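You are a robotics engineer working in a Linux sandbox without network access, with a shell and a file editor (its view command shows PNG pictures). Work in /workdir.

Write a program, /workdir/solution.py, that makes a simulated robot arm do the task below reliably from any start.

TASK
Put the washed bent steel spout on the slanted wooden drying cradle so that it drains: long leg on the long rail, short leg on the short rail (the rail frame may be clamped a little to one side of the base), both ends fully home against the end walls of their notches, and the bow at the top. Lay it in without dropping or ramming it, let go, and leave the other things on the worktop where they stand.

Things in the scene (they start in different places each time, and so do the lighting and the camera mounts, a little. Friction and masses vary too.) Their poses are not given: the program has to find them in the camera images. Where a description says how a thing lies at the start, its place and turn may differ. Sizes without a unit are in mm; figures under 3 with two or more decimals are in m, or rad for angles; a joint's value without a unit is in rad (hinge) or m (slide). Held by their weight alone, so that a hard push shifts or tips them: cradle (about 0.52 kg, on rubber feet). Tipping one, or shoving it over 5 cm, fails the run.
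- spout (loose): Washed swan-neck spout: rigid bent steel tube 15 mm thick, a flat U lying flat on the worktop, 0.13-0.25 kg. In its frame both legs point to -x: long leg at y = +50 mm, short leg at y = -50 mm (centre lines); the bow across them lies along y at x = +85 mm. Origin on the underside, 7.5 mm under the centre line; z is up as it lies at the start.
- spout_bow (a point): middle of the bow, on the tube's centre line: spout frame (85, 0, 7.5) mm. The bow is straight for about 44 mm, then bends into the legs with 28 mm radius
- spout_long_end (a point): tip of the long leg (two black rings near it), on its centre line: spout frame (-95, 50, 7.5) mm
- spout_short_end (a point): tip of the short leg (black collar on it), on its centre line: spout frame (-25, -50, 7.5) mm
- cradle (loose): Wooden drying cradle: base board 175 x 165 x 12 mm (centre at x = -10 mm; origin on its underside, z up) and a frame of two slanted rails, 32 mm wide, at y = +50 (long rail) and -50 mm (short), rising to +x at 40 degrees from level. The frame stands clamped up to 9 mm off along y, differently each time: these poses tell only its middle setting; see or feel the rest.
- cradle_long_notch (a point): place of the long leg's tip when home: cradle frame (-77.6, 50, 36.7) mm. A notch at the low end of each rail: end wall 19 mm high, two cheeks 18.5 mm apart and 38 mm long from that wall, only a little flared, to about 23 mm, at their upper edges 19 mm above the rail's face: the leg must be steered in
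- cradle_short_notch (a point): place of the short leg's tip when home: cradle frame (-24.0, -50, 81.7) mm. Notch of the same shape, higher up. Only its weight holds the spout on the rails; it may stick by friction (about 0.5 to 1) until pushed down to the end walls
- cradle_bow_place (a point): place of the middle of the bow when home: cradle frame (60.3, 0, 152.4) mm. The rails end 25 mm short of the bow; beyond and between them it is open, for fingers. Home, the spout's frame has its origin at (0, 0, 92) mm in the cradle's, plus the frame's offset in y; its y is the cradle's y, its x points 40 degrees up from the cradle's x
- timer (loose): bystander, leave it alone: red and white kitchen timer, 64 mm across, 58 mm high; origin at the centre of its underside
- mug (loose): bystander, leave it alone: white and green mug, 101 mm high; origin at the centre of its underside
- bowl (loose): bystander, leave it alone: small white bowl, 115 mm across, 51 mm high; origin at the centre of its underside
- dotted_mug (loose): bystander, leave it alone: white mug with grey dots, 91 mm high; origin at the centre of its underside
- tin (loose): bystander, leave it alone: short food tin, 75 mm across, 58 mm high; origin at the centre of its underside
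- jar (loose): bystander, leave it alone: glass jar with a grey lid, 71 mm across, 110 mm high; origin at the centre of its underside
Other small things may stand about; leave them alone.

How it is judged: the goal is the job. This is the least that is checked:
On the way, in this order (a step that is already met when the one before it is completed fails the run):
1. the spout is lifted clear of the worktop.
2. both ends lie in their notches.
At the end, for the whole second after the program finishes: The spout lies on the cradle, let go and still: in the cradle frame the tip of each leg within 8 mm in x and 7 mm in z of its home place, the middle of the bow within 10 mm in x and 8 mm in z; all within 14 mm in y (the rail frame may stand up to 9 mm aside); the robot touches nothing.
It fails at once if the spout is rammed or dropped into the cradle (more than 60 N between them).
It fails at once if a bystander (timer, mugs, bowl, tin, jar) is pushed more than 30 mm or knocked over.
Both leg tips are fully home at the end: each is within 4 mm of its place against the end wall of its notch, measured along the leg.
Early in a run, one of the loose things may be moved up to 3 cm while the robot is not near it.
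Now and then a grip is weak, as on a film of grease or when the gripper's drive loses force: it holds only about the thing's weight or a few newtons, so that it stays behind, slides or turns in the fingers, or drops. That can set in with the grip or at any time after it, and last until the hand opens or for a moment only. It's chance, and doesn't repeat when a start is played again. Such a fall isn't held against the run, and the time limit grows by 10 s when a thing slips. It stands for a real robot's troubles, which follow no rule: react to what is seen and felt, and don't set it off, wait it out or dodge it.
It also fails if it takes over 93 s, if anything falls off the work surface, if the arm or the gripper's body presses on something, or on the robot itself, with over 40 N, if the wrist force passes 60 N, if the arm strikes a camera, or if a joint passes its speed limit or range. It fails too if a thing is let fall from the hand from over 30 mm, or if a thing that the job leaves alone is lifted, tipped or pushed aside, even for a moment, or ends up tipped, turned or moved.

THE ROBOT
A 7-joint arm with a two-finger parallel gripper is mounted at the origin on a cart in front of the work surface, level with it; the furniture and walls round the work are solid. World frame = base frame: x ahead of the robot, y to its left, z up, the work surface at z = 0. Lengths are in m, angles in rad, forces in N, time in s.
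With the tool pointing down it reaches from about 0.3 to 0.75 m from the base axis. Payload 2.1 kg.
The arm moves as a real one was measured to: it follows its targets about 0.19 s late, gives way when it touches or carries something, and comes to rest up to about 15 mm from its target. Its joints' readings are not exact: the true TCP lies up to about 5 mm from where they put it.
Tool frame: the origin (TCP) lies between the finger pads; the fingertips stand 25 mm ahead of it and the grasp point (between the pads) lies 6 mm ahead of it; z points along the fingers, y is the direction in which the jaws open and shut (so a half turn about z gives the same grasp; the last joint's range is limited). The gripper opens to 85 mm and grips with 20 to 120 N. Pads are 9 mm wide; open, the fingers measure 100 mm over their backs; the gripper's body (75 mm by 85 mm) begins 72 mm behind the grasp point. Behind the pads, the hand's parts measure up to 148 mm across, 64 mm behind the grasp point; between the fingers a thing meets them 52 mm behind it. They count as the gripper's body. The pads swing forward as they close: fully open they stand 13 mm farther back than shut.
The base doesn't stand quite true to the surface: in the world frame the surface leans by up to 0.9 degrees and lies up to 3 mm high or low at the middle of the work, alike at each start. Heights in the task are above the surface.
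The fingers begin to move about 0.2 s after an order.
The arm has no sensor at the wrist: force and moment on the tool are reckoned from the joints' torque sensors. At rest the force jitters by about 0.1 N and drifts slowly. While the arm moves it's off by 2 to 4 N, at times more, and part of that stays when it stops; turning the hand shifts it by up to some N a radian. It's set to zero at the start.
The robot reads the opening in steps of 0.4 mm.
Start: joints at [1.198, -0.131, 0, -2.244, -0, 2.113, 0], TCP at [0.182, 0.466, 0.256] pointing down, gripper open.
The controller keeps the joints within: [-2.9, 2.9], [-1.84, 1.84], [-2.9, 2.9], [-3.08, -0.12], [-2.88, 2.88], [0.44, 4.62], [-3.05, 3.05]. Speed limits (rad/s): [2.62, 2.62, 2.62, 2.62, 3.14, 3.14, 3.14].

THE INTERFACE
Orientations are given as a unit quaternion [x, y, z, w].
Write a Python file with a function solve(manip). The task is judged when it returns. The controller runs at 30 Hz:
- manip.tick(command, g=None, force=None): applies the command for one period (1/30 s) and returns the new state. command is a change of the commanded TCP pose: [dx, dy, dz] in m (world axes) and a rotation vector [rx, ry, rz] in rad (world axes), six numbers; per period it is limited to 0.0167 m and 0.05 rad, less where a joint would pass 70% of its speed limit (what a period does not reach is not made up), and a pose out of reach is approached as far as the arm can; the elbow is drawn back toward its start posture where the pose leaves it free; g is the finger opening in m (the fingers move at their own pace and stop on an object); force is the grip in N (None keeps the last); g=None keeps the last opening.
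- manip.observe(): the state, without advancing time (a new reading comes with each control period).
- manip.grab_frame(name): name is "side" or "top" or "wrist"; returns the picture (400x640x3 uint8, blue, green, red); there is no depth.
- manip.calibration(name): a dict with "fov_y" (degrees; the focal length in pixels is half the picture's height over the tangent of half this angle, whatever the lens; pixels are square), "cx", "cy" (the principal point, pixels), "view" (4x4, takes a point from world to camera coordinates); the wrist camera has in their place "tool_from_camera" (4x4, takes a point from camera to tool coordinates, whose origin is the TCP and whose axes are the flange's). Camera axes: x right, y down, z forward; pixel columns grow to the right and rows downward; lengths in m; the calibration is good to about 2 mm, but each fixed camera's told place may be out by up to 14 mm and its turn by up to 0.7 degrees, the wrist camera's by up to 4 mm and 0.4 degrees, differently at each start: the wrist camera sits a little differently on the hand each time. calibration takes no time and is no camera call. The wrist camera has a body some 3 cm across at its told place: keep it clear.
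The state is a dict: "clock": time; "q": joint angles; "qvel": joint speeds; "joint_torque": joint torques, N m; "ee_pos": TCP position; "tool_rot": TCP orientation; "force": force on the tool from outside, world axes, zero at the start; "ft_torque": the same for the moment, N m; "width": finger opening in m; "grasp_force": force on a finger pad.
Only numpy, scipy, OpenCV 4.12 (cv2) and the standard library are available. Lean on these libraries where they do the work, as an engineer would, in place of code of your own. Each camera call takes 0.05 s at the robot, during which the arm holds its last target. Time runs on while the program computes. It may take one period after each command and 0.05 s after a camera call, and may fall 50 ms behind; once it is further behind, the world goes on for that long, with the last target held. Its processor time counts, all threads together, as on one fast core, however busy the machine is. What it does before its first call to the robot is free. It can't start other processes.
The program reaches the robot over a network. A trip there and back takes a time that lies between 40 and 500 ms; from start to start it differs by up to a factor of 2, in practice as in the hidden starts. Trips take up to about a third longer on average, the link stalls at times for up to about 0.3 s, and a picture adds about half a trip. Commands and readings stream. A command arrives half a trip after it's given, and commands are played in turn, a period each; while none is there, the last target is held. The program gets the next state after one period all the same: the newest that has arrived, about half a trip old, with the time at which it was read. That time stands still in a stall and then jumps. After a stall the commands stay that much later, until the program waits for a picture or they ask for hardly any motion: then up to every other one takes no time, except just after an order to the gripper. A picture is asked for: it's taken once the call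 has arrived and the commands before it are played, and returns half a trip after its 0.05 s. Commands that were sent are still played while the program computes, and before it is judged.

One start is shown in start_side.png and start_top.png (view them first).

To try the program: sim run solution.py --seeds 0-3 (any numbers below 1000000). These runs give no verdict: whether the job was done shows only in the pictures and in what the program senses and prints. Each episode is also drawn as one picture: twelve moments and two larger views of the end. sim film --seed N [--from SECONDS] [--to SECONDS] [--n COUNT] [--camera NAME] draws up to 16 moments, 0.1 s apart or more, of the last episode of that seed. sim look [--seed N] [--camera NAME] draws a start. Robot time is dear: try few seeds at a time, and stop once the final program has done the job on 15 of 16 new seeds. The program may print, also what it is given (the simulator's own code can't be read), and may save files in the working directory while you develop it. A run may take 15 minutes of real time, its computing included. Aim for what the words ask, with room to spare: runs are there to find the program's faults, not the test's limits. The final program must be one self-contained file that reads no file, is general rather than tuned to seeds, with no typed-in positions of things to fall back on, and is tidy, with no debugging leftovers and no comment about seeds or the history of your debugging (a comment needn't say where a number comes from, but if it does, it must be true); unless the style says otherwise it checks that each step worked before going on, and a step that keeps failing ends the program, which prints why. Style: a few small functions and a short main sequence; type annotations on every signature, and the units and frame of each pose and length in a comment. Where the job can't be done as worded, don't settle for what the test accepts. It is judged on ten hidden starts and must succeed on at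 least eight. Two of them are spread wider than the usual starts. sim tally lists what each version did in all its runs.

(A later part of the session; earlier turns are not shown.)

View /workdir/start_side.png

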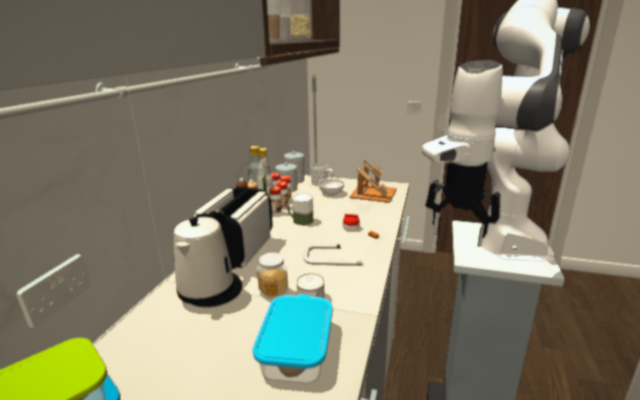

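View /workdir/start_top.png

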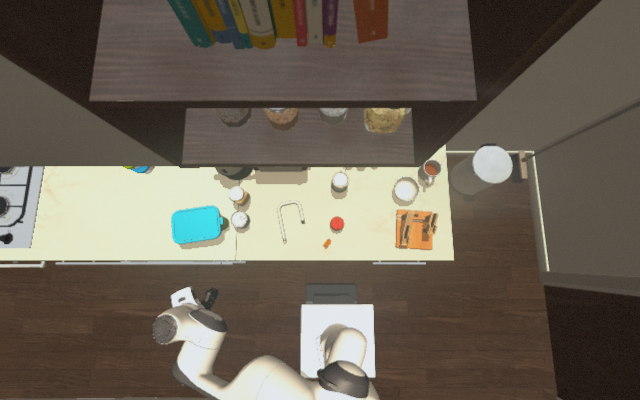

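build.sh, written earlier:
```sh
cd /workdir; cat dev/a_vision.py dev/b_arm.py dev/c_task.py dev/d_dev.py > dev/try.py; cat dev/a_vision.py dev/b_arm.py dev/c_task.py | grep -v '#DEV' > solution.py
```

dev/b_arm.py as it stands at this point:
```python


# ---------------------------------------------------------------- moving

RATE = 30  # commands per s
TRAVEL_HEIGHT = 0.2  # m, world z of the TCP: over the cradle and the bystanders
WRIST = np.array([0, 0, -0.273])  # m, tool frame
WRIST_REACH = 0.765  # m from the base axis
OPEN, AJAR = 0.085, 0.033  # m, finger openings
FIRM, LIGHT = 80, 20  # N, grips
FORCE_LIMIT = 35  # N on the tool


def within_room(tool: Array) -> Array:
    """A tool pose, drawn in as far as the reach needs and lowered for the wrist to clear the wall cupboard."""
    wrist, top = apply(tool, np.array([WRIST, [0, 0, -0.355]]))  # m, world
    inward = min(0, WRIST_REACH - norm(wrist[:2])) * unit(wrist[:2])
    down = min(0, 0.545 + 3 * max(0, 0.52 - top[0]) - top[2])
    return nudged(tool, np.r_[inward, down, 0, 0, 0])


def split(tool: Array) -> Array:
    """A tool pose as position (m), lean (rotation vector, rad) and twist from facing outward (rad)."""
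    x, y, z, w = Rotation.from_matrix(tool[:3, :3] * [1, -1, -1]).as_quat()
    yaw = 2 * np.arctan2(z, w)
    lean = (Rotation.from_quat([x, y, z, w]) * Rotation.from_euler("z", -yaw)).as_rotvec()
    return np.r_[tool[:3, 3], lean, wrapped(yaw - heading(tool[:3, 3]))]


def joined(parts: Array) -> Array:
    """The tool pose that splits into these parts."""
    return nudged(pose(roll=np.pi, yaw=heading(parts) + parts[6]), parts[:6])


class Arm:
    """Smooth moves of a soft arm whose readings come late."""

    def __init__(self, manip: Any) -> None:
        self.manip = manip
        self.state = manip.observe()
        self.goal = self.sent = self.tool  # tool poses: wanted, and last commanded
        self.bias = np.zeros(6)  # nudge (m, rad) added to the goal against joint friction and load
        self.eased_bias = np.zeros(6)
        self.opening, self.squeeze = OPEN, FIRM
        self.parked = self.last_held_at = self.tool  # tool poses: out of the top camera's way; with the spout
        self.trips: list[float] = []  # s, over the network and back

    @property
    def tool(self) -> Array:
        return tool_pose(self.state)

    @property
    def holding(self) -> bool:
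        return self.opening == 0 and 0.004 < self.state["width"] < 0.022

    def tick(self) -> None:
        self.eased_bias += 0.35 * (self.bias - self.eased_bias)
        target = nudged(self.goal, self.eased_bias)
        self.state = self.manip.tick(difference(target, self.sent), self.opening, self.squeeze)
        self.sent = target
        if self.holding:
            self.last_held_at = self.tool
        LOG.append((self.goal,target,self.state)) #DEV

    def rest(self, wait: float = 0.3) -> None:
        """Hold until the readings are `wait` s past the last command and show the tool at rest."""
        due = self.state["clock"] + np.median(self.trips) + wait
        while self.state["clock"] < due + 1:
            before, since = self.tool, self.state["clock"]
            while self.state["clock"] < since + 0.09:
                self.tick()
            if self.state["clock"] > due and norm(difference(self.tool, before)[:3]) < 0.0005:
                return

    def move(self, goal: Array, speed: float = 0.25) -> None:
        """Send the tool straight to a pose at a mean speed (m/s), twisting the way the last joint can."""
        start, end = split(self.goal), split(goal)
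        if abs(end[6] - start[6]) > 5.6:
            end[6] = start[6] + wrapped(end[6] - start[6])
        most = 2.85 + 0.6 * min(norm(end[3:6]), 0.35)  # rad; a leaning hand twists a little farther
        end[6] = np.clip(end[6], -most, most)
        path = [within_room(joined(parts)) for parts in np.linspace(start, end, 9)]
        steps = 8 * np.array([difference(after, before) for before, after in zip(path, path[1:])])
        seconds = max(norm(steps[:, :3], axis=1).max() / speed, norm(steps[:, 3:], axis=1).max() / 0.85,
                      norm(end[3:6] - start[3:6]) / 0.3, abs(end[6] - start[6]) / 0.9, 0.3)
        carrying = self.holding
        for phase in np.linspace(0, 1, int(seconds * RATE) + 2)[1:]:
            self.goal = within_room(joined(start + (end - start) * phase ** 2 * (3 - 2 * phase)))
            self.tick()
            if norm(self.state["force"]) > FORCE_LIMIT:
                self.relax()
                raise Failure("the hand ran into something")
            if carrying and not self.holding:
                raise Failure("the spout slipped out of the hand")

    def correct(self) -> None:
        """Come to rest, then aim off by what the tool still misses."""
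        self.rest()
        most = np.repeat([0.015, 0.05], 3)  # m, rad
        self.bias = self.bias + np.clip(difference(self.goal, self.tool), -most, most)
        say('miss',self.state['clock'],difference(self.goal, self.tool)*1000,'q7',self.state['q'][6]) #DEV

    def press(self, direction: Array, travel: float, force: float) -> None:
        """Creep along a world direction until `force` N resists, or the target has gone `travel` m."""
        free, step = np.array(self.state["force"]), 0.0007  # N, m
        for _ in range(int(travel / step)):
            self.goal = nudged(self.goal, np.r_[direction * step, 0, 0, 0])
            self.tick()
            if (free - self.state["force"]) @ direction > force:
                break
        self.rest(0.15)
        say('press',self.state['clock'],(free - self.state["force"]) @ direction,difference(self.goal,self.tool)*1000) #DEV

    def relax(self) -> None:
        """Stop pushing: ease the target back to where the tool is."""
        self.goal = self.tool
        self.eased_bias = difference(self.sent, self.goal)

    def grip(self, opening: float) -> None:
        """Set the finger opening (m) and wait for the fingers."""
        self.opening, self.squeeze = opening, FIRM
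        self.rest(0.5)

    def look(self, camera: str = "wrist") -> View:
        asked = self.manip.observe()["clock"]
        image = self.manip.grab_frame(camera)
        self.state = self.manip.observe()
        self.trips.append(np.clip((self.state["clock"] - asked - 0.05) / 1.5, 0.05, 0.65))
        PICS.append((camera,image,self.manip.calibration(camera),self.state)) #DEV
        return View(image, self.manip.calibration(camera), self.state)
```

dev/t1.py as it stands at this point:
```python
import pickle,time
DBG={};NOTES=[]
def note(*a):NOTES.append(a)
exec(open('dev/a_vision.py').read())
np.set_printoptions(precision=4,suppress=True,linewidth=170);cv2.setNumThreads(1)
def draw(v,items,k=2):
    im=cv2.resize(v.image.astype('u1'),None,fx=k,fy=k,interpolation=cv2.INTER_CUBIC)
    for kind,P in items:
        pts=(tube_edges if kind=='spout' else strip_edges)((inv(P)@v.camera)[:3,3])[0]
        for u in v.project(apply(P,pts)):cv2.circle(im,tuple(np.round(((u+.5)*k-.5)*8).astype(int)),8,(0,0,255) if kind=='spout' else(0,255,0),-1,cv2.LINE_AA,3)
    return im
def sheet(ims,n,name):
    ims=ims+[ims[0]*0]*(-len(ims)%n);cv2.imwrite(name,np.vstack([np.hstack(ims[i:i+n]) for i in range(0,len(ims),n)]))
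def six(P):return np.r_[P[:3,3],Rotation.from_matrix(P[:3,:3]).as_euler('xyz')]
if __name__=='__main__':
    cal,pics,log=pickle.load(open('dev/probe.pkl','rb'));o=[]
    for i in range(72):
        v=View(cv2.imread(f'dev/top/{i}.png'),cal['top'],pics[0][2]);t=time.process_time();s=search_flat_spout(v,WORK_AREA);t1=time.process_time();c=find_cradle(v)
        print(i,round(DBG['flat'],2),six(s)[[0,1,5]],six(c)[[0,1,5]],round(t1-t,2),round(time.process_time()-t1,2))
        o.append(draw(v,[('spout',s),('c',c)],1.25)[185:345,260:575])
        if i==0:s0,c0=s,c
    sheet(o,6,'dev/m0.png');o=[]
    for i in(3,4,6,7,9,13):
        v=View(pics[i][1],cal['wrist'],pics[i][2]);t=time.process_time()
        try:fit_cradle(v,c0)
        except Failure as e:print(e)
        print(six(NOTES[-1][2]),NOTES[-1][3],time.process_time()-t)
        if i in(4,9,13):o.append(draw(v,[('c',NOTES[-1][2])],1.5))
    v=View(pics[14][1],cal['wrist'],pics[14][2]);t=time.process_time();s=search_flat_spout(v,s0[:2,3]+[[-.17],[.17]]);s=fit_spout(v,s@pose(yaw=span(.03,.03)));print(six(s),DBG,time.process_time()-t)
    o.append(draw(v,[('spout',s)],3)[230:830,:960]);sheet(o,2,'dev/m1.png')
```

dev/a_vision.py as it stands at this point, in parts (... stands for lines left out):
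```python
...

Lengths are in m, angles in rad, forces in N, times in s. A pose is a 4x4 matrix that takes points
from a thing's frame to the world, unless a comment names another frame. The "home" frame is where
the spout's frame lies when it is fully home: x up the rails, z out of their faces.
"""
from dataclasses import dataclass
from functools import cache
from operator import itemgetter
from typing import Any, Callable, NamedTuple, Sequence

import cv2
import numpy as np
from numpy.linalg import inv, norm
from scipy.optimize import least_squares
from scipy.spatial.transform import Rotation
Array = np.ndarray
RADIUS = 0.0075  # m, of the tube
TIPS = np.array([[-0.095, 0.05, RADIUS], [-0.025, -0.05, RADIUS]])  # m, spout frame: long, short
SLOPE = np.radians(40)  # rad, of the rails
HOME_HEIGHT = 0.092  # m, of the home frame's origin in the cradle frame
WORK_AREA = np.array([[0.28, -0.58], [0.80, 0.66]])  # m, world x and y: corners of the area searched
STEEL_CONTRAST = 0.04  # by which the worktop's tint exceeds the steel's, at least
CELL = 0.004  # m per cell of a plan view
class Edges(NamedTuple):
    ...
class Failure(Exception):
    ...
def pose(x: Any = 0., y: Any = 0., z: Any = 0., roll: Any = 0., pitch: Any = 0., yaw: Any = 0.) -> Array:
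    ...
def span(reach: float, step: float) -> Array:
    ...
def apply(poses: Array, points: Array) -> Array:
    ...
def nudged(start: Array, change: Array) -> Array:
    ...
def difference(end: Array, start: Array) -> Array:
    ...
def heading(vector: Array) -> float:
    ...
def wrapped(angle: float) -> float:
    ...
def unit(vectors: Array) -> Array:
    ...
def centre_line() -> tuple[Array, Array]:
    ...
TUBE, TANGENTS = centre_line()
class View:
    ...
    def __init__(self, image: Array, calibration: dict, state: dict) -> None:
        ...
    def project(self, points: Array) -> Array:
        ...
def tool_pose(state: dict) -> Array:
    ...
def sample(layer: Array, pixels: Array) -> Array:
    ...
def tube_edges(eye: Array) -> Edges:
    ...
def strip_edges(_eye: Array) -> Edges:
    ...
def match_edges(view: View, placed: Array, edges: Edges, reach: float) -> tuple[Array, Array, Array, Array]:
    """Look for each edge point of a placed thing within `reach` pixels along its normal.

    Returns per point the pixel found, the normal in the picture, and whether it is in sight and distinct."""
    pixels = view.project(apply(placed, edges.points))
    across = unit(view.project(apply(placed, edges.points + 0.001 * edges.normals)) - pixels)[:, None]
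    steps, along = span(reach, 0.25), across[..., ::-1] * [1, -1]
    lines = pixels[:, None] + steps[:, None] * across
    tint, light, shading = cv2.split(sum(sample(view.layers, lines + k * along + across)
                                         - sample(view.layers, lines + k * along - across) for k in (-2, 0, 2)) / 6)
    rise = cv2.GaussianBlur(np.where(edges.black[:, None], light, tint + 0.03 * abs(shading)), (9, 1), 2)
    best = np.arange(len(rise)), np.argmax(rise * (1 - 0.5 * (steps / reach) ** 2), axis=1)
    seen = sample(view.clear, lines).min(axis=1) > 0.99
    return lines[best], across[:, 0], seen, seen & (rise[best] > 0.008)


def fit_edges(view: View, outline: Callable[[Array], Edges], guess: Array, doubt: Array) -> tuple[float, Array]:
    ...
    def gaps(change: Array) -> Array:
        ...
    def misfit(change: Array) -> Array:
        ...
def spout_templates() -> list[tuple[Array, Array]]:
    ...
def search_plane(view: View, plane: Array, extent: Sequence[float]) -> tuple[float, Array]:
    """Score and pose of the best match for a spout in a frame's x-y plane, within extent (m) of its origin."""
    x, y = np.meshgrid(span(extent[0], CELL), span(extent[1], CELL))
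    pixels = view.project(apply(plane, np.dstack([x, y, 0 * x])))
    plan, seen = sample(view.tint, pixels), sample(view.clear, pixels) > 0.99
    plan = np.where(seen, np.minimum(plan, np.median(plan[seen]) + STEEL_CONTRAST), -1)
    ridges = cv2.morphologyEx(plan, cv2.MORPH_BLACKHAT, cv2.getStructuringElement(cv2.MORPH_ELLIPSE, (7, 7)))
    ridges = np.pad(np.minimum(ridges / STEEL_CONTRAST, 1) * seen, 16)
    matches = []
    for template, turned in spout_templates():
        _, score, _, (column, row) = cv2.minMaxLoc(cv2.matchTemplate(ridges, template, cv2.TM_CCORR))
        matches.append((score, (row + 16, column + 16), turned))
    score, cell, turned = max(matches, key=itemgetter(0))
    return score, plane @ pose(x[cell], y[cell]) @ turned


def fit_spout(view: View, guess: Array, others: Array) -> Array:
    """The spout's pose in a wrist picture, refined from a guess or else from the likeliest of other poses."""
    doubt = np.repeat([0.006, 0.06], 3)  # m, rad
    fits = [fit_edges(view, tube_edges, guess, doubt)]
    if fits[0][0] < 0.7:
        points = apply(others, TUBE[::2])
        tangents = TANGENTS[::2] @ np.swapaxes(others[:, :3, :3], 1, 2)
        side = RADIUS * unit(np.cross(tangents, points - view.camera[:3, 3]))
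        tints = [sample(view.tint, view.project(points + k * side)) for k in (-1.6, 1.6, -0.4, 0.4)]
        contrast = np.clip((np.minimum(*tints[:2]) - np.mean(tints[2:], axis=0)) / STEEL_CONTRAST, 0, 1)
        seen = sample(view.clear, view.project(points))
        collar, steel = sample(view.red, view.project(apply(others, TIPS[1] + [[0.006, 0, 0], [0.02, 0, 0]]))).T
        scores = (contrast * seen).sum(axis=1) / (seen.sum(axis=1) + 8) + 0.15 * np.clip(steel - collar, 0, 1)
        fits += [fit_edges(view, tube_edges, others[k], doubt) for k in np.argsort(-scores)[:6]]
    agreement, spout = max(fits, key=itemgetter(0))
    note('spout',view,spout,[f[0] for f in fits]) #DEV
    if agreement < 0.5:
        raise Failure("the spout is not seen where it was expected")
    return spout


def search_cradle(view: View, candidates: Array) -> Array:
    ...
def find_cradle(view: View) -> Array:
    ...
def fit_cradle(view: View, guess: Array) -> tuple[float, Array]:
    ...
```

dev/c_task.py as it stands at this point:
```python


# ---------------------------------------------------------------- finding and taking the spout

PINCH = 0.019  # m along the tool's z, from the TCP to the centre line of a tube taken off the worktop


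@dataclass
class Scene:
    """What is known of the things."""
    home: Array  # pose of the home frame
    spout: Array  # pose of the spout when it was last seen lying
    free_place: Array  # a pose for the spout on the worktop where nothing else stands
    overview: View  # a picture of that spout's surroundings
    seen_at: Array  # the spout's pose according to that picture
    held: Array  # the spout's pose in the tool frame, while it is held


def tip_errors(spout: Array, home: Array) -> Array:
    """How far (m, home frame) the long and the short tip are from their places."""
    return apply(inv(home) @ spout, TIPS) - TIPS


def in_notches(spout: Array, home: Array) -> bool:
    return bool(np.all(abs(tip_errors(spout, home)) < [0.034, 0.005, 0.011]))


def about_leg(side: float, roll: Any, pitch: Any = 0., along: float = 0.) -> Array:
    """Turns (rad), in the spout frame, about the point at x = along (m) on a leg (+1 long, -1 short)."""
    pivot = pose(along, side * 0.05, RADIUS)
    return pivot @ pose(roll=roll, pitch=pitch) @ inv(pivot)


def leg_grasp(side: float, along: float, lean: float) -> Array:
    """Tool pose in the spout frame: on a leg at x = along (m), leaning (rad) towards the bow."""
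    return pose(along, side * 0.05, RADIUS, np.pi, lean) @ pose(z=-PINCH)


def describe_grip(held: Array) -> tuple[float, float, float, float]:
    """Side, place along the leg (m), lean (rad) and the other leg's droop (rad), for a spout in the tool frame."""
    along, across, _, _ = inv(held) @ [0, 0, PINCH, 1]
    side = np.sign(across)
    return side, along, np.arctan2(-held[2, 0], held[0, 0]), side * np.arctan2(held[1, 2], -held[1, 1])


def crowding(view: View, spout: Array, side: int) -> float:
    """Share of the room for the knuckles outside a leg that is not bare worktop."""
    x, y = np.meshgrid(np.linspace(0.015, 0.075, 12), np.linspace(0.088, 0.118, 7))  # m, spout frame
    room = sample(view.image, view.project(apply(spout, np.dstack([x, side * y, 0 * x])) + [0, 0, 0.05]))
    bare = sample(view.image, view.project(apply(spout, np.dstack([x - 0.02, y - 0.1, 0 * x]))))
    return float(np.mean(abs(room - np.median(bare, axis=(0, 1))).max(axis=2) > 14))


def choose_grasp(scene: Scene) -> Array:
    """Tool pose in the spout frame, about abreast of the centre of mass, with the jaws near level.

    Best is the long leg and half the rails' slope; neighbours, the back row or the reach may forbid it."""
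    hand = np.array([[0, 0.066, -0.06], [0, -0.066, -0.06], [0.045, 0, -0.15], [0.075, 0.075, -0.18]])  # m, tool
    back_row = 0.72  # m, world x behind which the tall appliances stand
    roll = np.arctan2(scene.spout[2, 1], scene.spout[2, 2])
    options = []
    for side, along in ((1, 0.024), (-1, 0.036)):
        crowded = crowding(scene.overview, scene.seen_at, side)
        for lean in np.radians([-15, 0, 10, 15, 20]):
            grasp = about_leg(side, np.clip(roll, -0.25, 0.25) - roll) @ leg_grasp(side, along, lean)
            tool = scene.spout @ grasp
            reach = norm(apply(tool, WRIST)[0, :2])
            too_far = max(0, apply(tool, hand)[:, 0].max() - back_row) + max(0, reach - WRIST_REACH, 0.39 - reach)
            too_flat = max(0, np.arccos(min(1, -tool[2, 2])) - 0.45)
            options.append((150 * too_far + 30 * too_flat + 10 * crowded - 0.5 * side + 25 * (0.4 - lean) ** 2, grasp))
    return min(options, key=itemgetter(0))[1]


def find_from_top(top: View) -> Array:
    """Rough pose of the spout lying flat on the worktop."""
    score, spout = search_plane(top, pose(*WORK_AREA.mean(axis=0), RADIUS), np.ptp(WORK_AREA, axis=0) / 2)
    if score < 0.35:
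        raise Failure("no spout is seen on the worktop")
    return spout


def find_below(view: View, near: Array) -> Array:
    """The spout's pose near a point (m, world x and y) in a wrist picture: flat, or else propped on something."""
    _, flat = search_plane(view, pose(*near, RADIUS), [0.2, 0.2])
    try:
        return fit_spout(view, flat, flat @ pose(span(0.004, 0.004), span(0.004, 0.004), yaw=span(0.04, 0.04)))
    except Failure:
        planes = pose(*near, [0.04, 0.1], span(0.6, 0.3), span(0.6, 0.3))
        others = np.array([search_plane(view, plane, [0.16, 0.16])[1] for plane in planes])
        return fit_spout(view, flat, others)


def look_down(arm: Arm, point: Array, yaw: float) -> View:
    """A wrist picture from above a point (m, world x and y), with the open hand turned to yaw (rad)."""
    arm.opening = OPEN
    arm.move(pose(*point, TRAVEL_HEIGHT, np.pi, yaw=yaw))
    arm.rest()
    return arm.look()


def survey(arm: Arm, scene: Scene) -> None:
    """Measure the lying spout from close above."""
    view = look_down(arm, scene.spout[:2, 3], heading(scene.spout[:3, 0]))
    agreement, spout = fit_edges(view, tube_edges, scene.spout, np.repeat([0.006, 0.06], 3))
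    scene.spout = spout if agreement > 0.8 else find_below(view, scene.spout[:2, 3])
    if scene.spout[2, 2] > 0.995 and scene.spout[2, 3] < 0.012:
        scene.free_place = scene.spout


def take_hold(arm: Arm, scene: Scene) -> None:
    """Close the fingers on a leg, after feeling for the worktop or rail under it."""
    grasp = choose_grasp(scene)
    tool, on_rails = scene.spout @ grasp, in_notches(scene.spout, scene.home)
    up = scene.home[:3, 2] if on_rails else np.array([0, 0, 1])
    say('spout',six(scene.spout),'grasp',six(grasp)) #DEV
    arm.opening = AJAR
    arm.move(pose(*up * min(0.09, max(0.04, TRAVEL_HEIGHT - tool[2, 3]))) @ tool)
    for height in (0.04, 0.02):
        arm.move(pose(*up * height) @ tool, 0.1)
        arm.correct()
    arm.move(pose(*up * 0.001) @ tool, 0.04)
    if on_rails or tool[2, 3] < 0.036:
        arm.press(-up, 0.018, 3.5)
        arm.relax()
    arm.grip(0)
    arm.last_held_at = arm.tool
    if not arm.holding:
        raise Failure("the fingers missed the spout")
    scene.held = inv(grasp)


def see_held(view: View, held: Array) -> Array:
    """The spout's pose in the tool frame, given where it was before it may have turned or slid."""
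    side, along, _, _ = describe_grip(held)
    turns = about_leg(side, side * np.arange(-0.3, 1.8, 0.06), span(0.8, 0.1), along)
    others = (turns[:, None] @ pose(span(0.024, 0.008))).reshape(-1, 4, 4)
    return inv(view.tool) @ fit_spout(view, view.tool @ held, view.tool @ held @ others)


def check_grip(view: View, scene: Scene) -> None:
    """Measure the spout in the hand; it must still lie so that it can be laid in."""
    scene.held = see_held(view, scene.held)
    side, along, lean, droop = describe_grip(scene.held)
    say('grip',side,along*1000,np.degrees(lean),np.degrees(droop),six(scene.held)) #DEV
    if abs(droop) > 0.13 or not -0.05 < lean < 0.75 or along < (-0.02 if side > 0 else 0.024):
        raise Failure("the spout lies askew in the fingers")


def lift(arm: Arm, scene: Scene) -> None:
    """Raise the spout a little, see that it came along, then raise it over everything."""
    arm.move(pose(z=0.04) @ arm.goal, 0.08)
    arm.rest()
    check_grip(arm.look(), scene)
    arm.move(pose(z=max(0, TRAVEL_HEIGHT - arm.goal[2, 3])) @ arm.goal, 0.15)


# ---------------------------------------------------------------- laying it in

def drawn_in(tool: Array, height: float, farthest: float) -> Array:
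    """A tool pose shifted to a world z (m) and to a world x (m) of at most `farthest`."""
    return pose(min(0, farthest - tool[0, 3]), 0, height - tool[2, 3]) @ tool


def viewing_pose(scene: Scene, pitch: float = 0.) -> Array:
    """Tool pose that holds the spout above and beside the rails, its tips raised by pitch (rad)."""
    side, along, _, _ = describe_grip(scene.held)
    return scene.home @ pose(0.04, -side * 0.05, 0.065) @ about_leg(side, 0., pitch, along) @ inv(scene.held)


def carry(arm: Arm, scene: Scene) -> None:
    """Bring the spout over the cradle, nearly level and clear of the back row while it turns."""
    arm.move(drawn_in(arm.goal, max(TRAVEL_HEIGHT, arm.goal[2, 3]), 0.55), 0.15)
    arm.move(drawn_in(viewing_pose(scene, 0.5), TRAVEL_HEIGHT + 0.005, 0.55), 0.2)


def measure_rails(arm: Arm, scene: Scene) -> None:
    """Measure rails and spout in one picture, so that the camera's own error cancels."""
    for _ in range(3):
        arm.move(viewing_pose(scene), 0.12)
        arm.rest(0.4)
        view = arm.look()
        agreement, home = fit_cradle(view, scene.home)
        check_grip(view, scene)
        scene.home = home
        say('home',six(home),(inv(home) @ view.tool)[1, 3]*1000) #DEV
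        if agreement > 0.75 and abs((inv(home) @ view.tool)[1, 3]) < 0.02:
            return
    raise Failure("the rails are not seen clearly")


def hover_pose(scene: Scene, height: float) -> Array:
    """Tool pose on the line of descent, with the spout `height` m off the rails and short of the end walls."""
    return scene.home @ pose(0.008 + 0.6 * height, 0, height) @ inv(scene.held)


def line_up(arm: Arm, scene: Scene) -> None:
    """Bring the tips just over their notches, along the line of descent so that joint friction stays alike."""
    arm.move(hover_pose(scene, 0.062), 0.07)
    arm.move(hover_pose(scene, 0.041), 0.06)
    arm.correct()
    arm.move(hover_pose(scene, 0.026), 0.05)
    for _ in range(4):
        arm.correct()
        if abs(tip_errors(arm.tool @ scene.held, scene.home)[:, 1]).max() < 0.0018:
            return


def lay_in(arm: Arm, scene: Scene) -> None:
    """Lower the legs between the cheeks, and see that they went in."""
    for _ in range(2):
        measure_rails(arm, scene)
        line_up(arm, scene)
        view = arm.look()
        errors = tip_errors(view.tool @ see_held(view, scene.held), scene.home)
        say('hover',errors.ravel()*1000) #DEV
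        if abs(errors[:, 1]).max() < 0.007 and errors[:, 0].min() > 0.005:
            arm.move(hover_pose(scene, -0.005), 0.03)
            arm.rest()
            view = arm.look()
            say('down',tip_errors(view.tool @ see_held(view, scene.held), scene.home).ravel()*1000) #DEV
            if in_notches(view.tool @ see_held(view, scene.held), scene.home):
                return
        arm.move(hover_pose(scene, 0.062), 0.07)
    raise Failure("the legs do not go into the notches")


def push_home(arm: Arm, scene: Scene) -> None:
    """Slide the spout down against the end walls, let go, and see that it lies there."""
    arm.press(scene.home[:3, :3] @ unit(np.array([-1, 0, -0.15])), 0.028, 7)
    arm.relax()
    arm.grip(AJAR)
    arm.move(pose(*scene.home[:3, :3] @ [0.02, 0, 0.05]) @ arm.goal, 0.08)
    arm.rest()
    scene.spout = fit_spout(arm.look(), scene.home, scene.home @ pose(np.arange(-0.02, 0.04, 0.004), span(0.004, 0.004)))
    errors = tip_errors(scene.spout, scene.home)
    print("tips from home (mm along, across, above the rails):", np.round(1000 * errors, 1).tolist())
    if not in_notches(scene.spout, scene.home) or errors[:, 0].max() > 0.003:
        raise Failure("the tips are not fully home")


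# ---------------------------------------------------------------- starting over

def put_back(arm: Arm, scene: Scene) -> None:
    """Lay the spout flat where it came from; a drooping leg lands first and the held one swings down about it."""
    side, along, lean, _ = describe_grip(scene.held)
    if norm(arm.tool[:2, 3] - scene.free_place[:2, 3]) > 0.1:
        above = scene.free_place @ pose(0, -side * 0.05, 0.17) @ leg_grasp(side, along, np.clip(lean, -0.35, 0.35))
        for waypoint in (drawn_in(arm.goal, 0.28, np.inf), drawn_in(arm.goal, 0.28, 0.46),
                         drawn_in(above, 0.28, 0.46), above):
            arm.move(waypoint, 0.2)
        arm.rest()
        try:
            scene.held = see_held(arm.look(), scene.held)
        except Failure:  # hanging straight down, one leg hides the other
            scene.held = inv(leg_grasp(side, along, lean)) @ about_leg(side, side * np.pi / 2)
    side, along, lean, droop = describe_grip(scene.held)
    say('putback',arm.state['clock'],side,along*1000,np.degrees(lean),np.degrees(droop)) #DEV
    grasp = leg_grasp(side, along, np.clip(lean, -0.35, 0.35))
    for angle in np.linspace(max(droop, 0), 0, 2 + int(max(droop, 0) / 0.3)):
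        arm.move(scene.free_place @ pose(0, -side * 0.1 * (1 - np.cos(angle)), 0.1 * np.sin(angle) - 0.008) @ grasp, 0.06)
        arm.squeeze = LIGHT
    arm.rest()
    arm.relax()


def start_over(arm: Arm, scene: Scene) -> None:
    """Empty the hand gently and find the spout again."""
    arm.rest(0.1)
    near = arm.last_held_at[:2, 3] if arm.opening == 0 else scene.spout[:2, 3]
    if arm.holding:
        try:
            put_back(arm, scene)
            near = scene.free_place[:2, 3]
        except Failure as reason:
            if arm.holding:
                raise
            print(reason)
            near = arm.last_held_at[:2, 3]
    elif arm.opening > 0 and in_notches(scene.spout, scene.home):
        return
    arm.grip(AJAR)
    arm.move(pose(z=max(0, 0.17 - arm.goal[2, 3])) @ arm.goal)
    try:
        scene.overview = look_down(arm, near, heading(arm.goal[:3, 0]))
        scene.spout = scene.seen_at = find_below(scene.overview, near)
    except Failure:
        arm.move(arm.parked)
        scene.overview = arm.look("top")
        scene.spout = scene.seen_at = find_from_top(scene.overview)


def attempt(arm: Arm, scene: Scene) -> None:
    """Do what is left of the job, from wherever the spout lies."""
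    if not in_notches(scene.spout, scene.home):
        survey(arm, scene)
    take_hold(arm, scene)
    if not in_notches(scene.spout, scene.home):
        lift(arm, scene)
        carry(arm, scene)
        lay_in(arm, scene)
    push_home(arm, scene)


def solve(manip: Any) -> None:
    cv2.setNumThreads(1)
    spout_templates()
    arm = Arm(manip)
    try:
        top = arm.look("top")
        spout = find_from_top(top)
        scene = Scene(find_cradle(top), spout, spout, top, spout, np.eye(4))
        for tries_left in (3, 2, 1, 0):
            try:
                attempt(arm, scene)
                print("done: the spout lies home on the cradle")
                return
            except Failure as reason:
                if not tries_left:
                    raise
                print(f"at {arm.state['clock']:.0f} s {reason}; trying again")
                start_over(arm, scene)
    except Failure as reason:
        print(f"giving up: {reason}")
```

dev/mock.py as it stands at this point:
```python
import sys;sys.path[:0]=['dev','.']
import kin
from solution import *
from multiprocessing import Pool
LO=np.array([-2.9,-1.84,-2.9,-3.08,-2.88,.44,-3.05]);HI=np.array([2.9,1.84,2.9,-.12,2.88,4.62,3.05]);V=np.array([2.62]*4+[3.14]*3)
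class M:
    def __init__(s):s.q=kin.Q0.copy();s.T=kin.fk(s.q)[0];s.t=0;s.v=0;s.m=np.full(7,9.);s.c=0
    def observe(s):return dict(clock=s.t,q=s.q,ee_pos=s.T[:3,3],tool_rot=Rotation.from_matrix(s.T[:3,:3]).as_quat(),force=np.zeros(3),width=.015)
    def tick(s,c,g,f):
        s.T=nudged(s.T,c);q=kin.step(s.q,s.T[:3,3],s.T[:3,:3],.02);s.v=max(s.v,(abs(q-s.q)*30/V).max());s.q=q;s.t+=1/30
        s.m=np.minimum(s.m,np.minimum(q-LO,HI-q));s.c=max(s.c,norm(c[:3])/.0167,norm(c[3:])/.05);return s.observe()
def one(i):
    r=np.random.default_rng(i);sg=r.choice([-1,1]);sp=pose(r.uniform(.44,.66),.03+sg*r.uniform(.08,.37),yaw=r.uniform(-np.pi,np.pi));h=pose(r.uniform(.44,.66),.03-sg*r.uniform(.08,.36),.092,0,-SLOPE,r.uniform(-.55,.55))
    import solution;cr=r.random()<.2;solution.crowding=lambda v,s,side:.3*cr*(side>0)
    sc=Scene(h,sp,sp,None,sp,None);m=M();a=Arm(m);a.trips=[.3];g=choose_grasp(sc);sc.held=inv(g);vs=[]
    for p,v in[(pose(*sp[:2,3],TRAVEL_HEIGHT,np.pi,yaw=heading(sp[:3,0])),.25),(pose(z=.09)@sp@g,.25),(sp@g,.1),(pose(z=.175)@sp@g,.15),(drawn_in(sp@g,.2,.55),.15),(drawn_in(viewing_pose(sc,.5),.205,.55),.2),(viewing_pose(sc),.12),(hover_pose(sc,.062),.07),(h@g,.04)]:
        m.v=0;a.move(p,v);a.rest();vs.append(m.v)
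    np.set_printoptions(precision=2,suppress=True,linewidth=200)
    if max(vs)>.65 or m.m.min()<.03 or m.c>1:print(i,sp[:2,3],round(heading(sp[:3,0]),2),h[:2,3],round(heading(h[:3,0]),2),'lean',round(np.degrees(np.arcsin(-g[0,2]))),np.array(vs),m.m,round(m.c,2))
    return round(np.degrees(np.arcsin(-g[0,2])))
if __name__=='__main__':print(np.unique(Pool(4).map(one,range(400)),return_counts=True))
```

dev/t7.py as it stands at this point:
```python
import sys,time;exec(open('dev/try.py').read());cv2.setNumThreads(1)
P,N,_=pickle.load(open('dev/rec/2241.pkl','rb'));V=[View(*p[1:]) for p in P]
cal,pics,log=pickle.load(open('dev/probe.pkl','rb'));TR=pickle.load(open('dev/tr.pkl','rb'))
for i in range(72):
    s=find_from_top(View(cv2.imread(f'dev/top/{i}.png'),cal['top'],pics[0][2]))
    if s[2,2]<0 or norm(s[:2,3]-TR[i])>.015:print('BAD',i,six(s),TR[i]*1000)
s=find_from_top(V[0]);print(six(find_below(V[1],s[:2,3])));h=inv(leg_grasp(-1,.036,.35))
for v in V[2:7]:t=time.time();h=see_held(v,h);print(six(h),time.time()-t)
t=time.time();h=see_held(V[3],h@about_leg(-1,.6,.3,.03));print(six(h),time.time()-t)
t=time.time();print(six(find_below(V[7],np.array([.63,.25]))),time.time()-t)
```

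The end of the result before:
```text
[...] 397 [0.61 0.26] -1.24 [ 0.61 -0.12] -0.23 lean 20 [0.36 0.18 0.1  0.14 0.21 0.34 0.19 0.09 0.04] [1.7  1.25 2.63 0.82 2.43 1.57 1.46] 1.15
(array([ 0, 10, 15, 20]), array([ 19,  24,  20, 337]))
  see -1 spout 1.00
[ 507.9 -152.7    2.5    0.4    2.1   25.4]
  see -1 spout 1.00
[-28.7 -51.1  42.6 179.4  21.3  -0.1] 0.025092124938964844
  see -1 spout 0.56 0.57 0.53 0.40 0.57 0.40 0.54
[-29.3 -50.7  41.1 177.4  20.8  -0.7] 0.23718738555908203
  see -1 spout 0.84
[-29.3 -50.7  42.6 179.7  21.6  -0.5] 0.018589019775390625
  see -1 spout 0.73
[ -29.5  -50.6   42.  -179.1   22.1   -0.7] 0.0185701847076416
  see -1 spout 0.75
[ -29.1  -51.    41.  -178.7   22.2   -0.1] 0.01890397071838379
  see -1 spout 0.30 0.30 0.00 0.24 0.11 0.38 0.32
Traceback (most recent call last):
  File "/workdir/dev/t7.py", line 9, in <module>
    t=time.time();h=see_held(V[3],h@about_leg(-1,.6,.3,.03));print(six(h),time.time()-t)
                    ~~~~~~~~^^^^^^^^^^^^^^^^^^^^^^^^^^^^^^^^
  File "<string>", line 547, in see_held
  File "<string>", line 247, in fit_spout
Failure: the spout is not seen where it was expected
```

```bash
cd /workdir; python3 - <<'E'
s=open('dev/b_arm.py').read()
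s=s.replace('''FORCE_LIMIT = 35  # N on the tool
''','''FORCE_LIMIT = 35  # N on the tool
# Each joint's frame in the one before (m, rad); the last is moved out to the TCP.
LINKS = np.array([pose(a, roll=quarters * np.pi / 2) @ pose(z=d) for a, d, quarters in (
    (0, 0.333, 0), (0, 0, -1), (0, 0.316, 1), (0.0825, 0, 1), (-0.0825, 0.384, -1), (0, 0, 1), (0.088, 0.2734, 1))])


def next_joints(joints: Array, tool: Array) -> Array:
    """Joint angles (rad) that the controller will choose for a nearby tool pose."""
    frames = np.array(list(accumulate(LINKS @ pose(yaw=joints), np.matmul)))
    axes, origins = frames[:, :3, 2], frames[:, :3, 3]
    jacobian = np.hstack([np.cross(axes, origins[-1] - origins), axes]).T
    elbow = -0.02 * joints * [0, 0, 1, 0, 1, 0, 0]
    return joints + elbow + np.linalg.pinv(jacobian) @ (difference(tool, frames[-1]) - jacobian @ elbow)


def within_twist(joints: Array, tool: Array) -> Array:
    """A tool pose near these joint angles (rad), twisted back as far as the last joint's range needs."""
    for _ in range(4):
        last = next_joints(joints, tool)[6]
        if abs(last) <= 2.99:
            break
        tool = tool @ pose(yaw=np.sign(last) * 2.99 - last)
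    return tool
''')
a=s.index('        most = 2.85');b=s.index('            self.tick()\n            if norm(self.state["force"])')
s=s[:a]+'''        end[6] = np.clip(end[6], -3.06, 3.06)
        change, carrying, phase = end - start, self.holding, 0.0
        seconds = max(norm(change[:3]) / speed, norm(change[3:6]) / 0.35, abs(change[6]) / 0.9, 0.3)
        while phase < 1:
            for slowing in 0.7 ** np.arange(8):
                ahead = min(1, phase + slowing / (seconds * RATE))
                tool = within_twist(self.joints, within_room(joined(start + change * ahead ** 2 * (3 - 2 * ahead))))
                step, swing = difference(tool, self.goal), abs(next_joints(self.joints, tool) - self.joints).max()
                if norm(step[:3]) < 0.0135 and norm(step[3:]) < 0.046 and swing < 0.05:
                    break
            phase, self.goal = ahead, tool
'''+s[b:]
s=s.replace('        self.sent = target\n','        self.sent, self.joints = target, next_joints(self.joints, self.goal)\n')
s=s.replace('        self.bias = np.zeros(6)  #','        self.joints = np.array(self.state["q"])  # rad, for the goal\n        self.bias = np.zeros(6)  #')
s=s.replace('''        self.trips.append(''','''        self.joints = next_joints(np.array(self.state["q"]), self.goal)
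        self.trips.append(''')
open('dev/b_arm.py','w').write(s)
s=open('dev/a_vision.py').read()
s=s.replace("from operator","from itertools import accumulate\nfrom operator").replace("tint + 0.03 * abs(shading))","np.maximum(tint, -0.3 * tint) + 0.04 * abs(shading))")
open('dev/a_vision.py','w').write(s)
s=open('dev/c_task.py').read()
s=s.replace('''            options.append((150 * too_far + 30 * too_flat + 10 * crowded - 0.5 * side + 25 * (0.4 - lean) ** 2, grasp))''','''            too_twisted = max(0, abs(split(tool)[6]) - 2.95)
            awkward = 150 * too_far + 30 * too_flat + 15 * too_twisted + 25 * (0.4 - lean) ** 2
            options.append((awkward + 10 * crowded - 0.5 * side, grasp))''')
s=s.replace('''    view = look_down(arm, scene.spout[:2, 3], heading(scene.spout[:3, 0]))''','''    view = look_down(arm, scene.spout[:2, 3], split(scene.spout @ choose_grasp(scene))[6])''')
s=s.replace('heading(arm.goal[:3, 0]))','split(arm.goal)[6])').replace('point: Array, yaw: float)','point: Array, twist: float)').replace('turned to yaw (rad)','twisted (rad) from facing outward').replace('np.pi, yaw=yaw))','np.pi, yaw=heading(point) + np.clip(twist, -2.85, 2.85)))')
s=s.replace('''    side, along, _, _ = describe_grip(held)
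    turns = about_leg(side, side''','''    side, along, _, droop = describe_grip(held)
    turns = about_leg(side, -side * droop) @ about_leg(side, side''')
open('dev/c_task.py','w').write(s)
s=open('dev/mock.py').read()
s=s.replace('yaw=heading(sp[:3,0])),.25)','yaw=heading(sp[:3,3])+np.clip(split(sp@g)[6],-2.85,2.85)),.25)').replace('vs.append(m.v)','vs.append(m.v);mis.append(norm(difference(p,m.T)[3:]));a.joints=m.q.copy() if len(vs) in(1,3,7) else a.joints').replace('vs=[]','vs=[];mis=[]').replace('or m.c>1:','or m.c>1 or mis[2]>.05 or mis[-1]>.002:').replace('round(m.c,2))','round(m.c,2),round(mis[2],2),round(mis[-1],2))')
open('dev/mock.py','w').write(s)
E
sh dev/build.sh; OMP_NUM_THREADS=1 python3 dev/mock.py; python3 dev/t7.py
```

```text
372 [0.58 0.17] -2.83 [ 0.65 -0.25] -0.12 lean 20 [0.44 0.37 0.16 0.22 0.01 0.35 0.2  0.07 0.04] [1.7  1.35 2.52 0.6  2.67 1.43 0.06] 0.91 0.07 0.0
(array([ 0, 10, 15, 20]), array([ 19,  24,  19, 338]))
  see -1 spout 1.00
[ 507.9 -152.7    2.4    0.4    2.1   25.4]
  see -1 spout 1.00
[-28.7 -51.2  42.6 179.4  21.3  -0.1] 0.022056102752685547
  see -1 spout 0.93
[ -29.1  -50.7   42.8 -179.    22.1   -0.3] 0.020800352096557617
  see -1 spout 0.90
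[ -29.1  -50.8   43.5 -179.1   21.9   -0.3] 0.020584583282470703
  see -1 spout 0.87
[ -29.5  -50.7   42.5 -178.5   22.3   -0.6] 0.021016597747802734
  see -1 spout 0.89
[ -29.   -50.9   41.4 -178.3   22.5   -0.2] 0.02022242546081543
  see -1 spout 0.38 0.93 0.53 0.40 0.20 0.00 0.36
[-29.3 -50.4  40.8 178.4  21.4  -0.6] 0.23551630973815918
  see -1 spout 0.42 0.50 0.51 0.44 0.41 0.48 0.00
[654.6 300.7   2.3  11.2   6.5  -3.2] 0.19769024848937988
```

```bash
cd /workdir; python3 - <<'E'
s=open('dev/a_vision.py').read()
s=s.replace('others: Array) -> Array:\n    """The spout\'s pose in a wrist picture, refined from a guess or else from the likeliest of other poses."""','others: Array, least: float = 0.6) -> Array:\n    """The spout\'s pose in a wrist picture, refined from a guess or else from the likeliest of other poses.\n\n    At least the share `least` of its edges must agree with the picture."""').replace('if agreement < 0.5:','if agreement < least:').replace('fits[0][0] < 0.7','fits[0][0] < 0.78')
s=s.replace('''[:6]]
''','''[:6]]
        fits.append(fit_edges(view, tube_edges, max(fits, key=itemgetter(0))[1], doubt))
''')
open('dev/a_vision.py','w').write(s)
s=open('dev/c_task.py').read()
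s=s.replace('def find_below(view: View, near: Array)','def find_below(view: View, near: Array, home: Array)').replace('yaw=span(0.04, 0.04)))','yaw=span(0.04, 0.04)), 0.75)')
s=s.replace('planes = pose(*near, [0.04, 0.1], span(0.6, 0.3), span(0.6, 0.3))','planes = [*pose(*near, [0.04, 0.1], span(0.6, 0.3), span(0.6, 0.3)), *home @ pose(z=[RADIUS, 0.02])]')
s=s.replace('find_below(view, scene.spout[:2, 3])','find_below(view, scene.spout[:2, 3], scene.home)').replace('find_below(scene.overview, near)','find_below(scene.overview, near, scene.home)')
open('dev/c_task.py','w').write(s)
s=open('dev/a_vision.py').read()
s=s.replace('    plan = np.where(seen, np.min','    if not seen.any():\n        return 0.0, plane\n    plan = np.where(seen, np.min')
open('dev/a_vision.py','w').write(s)
s=open('dev/t7.py').read()
s=s.replace('s[:2,3])))','s[:2,3],find_cradle(V[0]))))').replace('[.63,.25])','[.63,.25]),[n[2] for n in N if n[1]=="cradle"][0]')
open('dev/t7.py','w').write(s)
E
sh dev/build.sh; python3 dev/t7.py | tail -3; sim run dev/try.py --seeds 3-6
```

```text
  see -1 spout 0.42 0.50 0.51 0.44 0.41 0.48 0.00 0.45
  see -1 spout 0.42 0.44 0.40 0.61 0.79 0.29 0.60 0.80
[631.7 271.7  95.9   3.7 -40.5 -22.2] 4.801756143569946
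seed 3: ran (45.84 s, 0.68 s of it while the program computed)
  peaks (forces smoothed over 0.04 s; joint_speed as a share of its limit): {'wrist_N': 15.47, 'joint_speed': 0.24}
  printed:
      see 1 spout 1.00
    spout [581.7 255.2   4.7  -1.4   1.   70. ] grasp [ 30.5  50.   25.4 180.   20.    0. ]
    miss 6.858 [  4.    0.8  -2.   -5.3 -17.1  -4.1] q7 -0.56
    miss 7.942 [ 1.5  1.6  0.2  2.8 -4.5  1.1] q7 -0.538
    press 9.333 10.084 [ -1.5  -0.6 -19.5  -1.2   4.2  -1.1]
    at 10 s the fingers missed the spout; trying again
      see 2 spout 1.00
    spout [569.8 254.4   5.3  -1.6   1.7  68.8] grasp [ 30.5  50.   25.4 180.   20.    0. ]
    miss 19.283 [-2.  -0.7 -0.  -6.6  1.5  0.5] q7 -0.493
    miss 20.467 [-0.3  0.9 -0.   5.8 -1.6 -2.4] q7 -0.488
    press 22.358 7.455 [ -1.3   0.5 -13.6   6.    4.9  -5.3]
      see 4 spout 0.80
    grip 1.0 26.452 21.549 3.647 [ -20.4   49.1   38.9 -176.4   21.5   -0.2]
      see 5 cradle 1.00
      see 5 spout 1.00
    grip 1.0 23.596 20.49 5.905 [ -19.4   48.9   35.9 -173.9   20.5    0.6]
    home [ 576.9 -253.8   95.    -0.   -40.1  -16.8] -4.973
    miss 34.5 [-2.6 -5.6  4.3 -7.5  1.6 -3.1] q7 0.174
    miss 35.725 [ 0.4  0.8 -0.5  1.6 -0.1  1. ] q7 0.187
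      see 6 spout 0.80
    hover [26.9  2.1 32.2 23.8  0.1 28.1]
      see 7 spout 0.83
    down [8.7 0.3 3.4 9.3 0.8 4.2]
      see 7 spout 0.83
    press 40.9 7.307 [-10.6   3.3 -25.8   9.6  37.2  -0.6]
      see 8 spout 0.76 0.76 0.76 0.76 0.76 0.76 0.76 0.78
    tips from home (mm along, across, above the rails): [[0.8, 0.1, 3.3], [-0.2, -0.5, 2.2]]
    done: the spout lies home on the cradle
    dev/rec/2241.pkl
seed 4: ran (34.92 s, 0.33 s of it while the program computed)
  peaks (forces smoothed over 0.04 s; joint_speed as a share of its limit): {'wrist_N': 17.1, 'joint_speed': 0.33}
  printed:
    spout [ 504.  -170.1   -1.9   -1.1    1.3   74.8] grasp [ 30.5  50.   25.4 180.   20.    0. ]
    miss 7.817 [  2.4  -1.4  -0.2  -3.1 -17.4  -2.2] q7 -0.972
    miss 9.033 [ 0.2  0.1 -1.8  2.5  0.5  0.2] q7 -0.918
    press 10.775 11.958 [  1.6  -1.1 -15.2   1.7   3.6   1.1]
      see 2 spout 1.00
    grip 1.0 22.266 20.294 1.375 [ -17.5   49.3   35.8 -178.7   20.3   -0.1]
      see 3 cradle 1.00
      see 3 spout 1.00
    grip 1.0 22.036 20.379 1.961 [ -17.7   49.4   35.6 -177.9   20.4    0.4]
    home [629.6 182.1  93.    0.  -40.1 -16.1] -0.509
    miss 23.067 [ 3.   4.2  4.2  0.5 -6.  -4.5] q7 0.937
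    miss 24.558 [-0.2  0.6 -0.3  3.2  1.4 -1. ] q7 0.949
      see 4 spout 1.00
    hover [24.8 -1.  26.2 24.9 -0.9 26.2]
      see 5 spout 0.93
    down [10.8 -1.3  3.  11.6 -0.7  4.2]
      see 5 spout 0.93
    press 29.833 8.768 [-15.5   4.6 -30.4   3.5  25.7   8.3]
      see 6 spout 0.98
    tips from home (mm along, across, above the rails): [[1.4, 0.5, 3.0], [2.0, 0.9, 1.3]]
    done: the spout lies home on the cradle
    dev/rec/2241.pkl
seed 5: ran (32.52 s, 0.4 s of it while the program computed)
  peaks (forces smoothed over 0.04 s; joint_speed as a share of its limit): {'wrist_N': 17.76, 'joint_speed': 0.37}
  printed:
      see 1 spout 1.00
    spout [ 673.5 -129.4    0.2   -1.1    1.3  104.1] grasp [ 30.5  50.   25.4 180.   20.    0. ]
    miss 7.7 [  2.9  -3.2   1.   -4.8 -19.   -2.3] q7 -1.543
    miss 8.733 [ 0.2  0.5 -2.   1.2  0.8  0.9] q7 -1.503
    press 10.292 5.624 [  2.1   0.2 -12.2   0.4   1.9   1.6]
      see 2 spout 1.00
    grip 1.0 21.818 19.715 1.196 [ -18.2   48.5   33.9 -178.7   19.7    0.4]
      see 3 cradle 1.00
      see 3 spout 1.00
    grip 1.0 21.604 20.391 2.357 [ -18.5   48.4   33.3 -177.3   20.4    0.9]
    home [598.4 166.9  93.    0.1 -40.   -9.8] -5.066
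    miss 22.067 [ 2.2  5.4  3.   3.8 -4.2 -3.8] q7 0.844
    miss 23.45 [ 0.1  0.2 -0.2  0.6 -0.3  0.1] q7 0.86
      see 4 spout 1.00
    hover [23.6 -0.6 25.2 24.  -0.3 26.2]
      see 5 spout 0.90
    down [10.  -0.4  3.1 10.4 -0.1  5. ]
      see 5 spout 0.90
    press 27.9 8.514 [-15.3   2.4 -30.6   4.2  28.    5. ]
      see 6 spout 0.89
    tips from home (mm along, across, above the rails): [[1.2, 0.7, 3.5], [0.8, 0.5, 1.5]]
    done: the spout lies home on the cradle
    dev/rec/2241.pkl
seed 6: ran (36.43 s, 0.48 s of it while the program computed)
  peaks (forces smoothed over 0.04 s; joint_speed as a share of its limit): {'wrist_N': 17.99, 'joint_speed': 0.39}
  printed:
      see 1 spout 1.00
    spout [ 473.3 -151.5    4.3   -0.1    1.6 -156.8] grasp [ 30.5  50.   25.4 180.   20.    0. ]
    miss 9.008 [  0.8  -4.4  -0.5 -13.6  -7.5  -3.1] q7 1.451
    miss 10.342 [ 0.1 -0.3 -1.3  0.1  2.2 -0.8] q7 1.368
    press 12.2 8.229 [  0.6  -0.  -10.6  -2.4  10.2  -1.7]
      see 2 spout 1.00
    grip 1.0 23.783 21.148 0.868 [ -20.8   48.7   31.1 -179.2   21.1   -0.1]
      see 3 cradle 1.00
      see 3 spout 1.00
    grip 1.0 23.474 21.058 1.352 [ -21.1   48.4   30.7 -178.5   21.1    0.5]
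    home [548.7 119.6  97.5   0.  -40.1  -9.1] -11.716
    miss 24.742 [  4.2   7.2   4.5  15.1 -16.4  -1.4] q7 0.775
    miss 26.225 [ 0.   0.3 -0.2  1.5 -0.1  0.6] q7 0.803
      see 4 spout 1.00
    hover [23.4 -1.1 25.  23.9 -0.7 26.5]
      see 5 spout 0.95
    down [ 9.9 -0.8  2.6 10.7 -0.2  5. ]
      see 5 spout 0.95
    press 31.592 8.772 [-14.9   2.4 -29.7   4.   36.6   4.3]
      see 6 spout 0.88
    tips from home (mm along, across, above the rails): [[0.1, -0.1, 1.7], [0.1, -0.2, 1.4]]
    done: the spout lies home on the cradle
    dev/rec/2241.pkl
seed 3 drawn, picture: /workdir/pics/film_8_3.png
seed 4 drawn, picture: /workdir/pics/film_8_4.png
seed 5 drawn, picture: /workdir/pics/film_8_5.png
seed 6 drawn, picture: /workdir/pics/film_8_6.png
4 run
```

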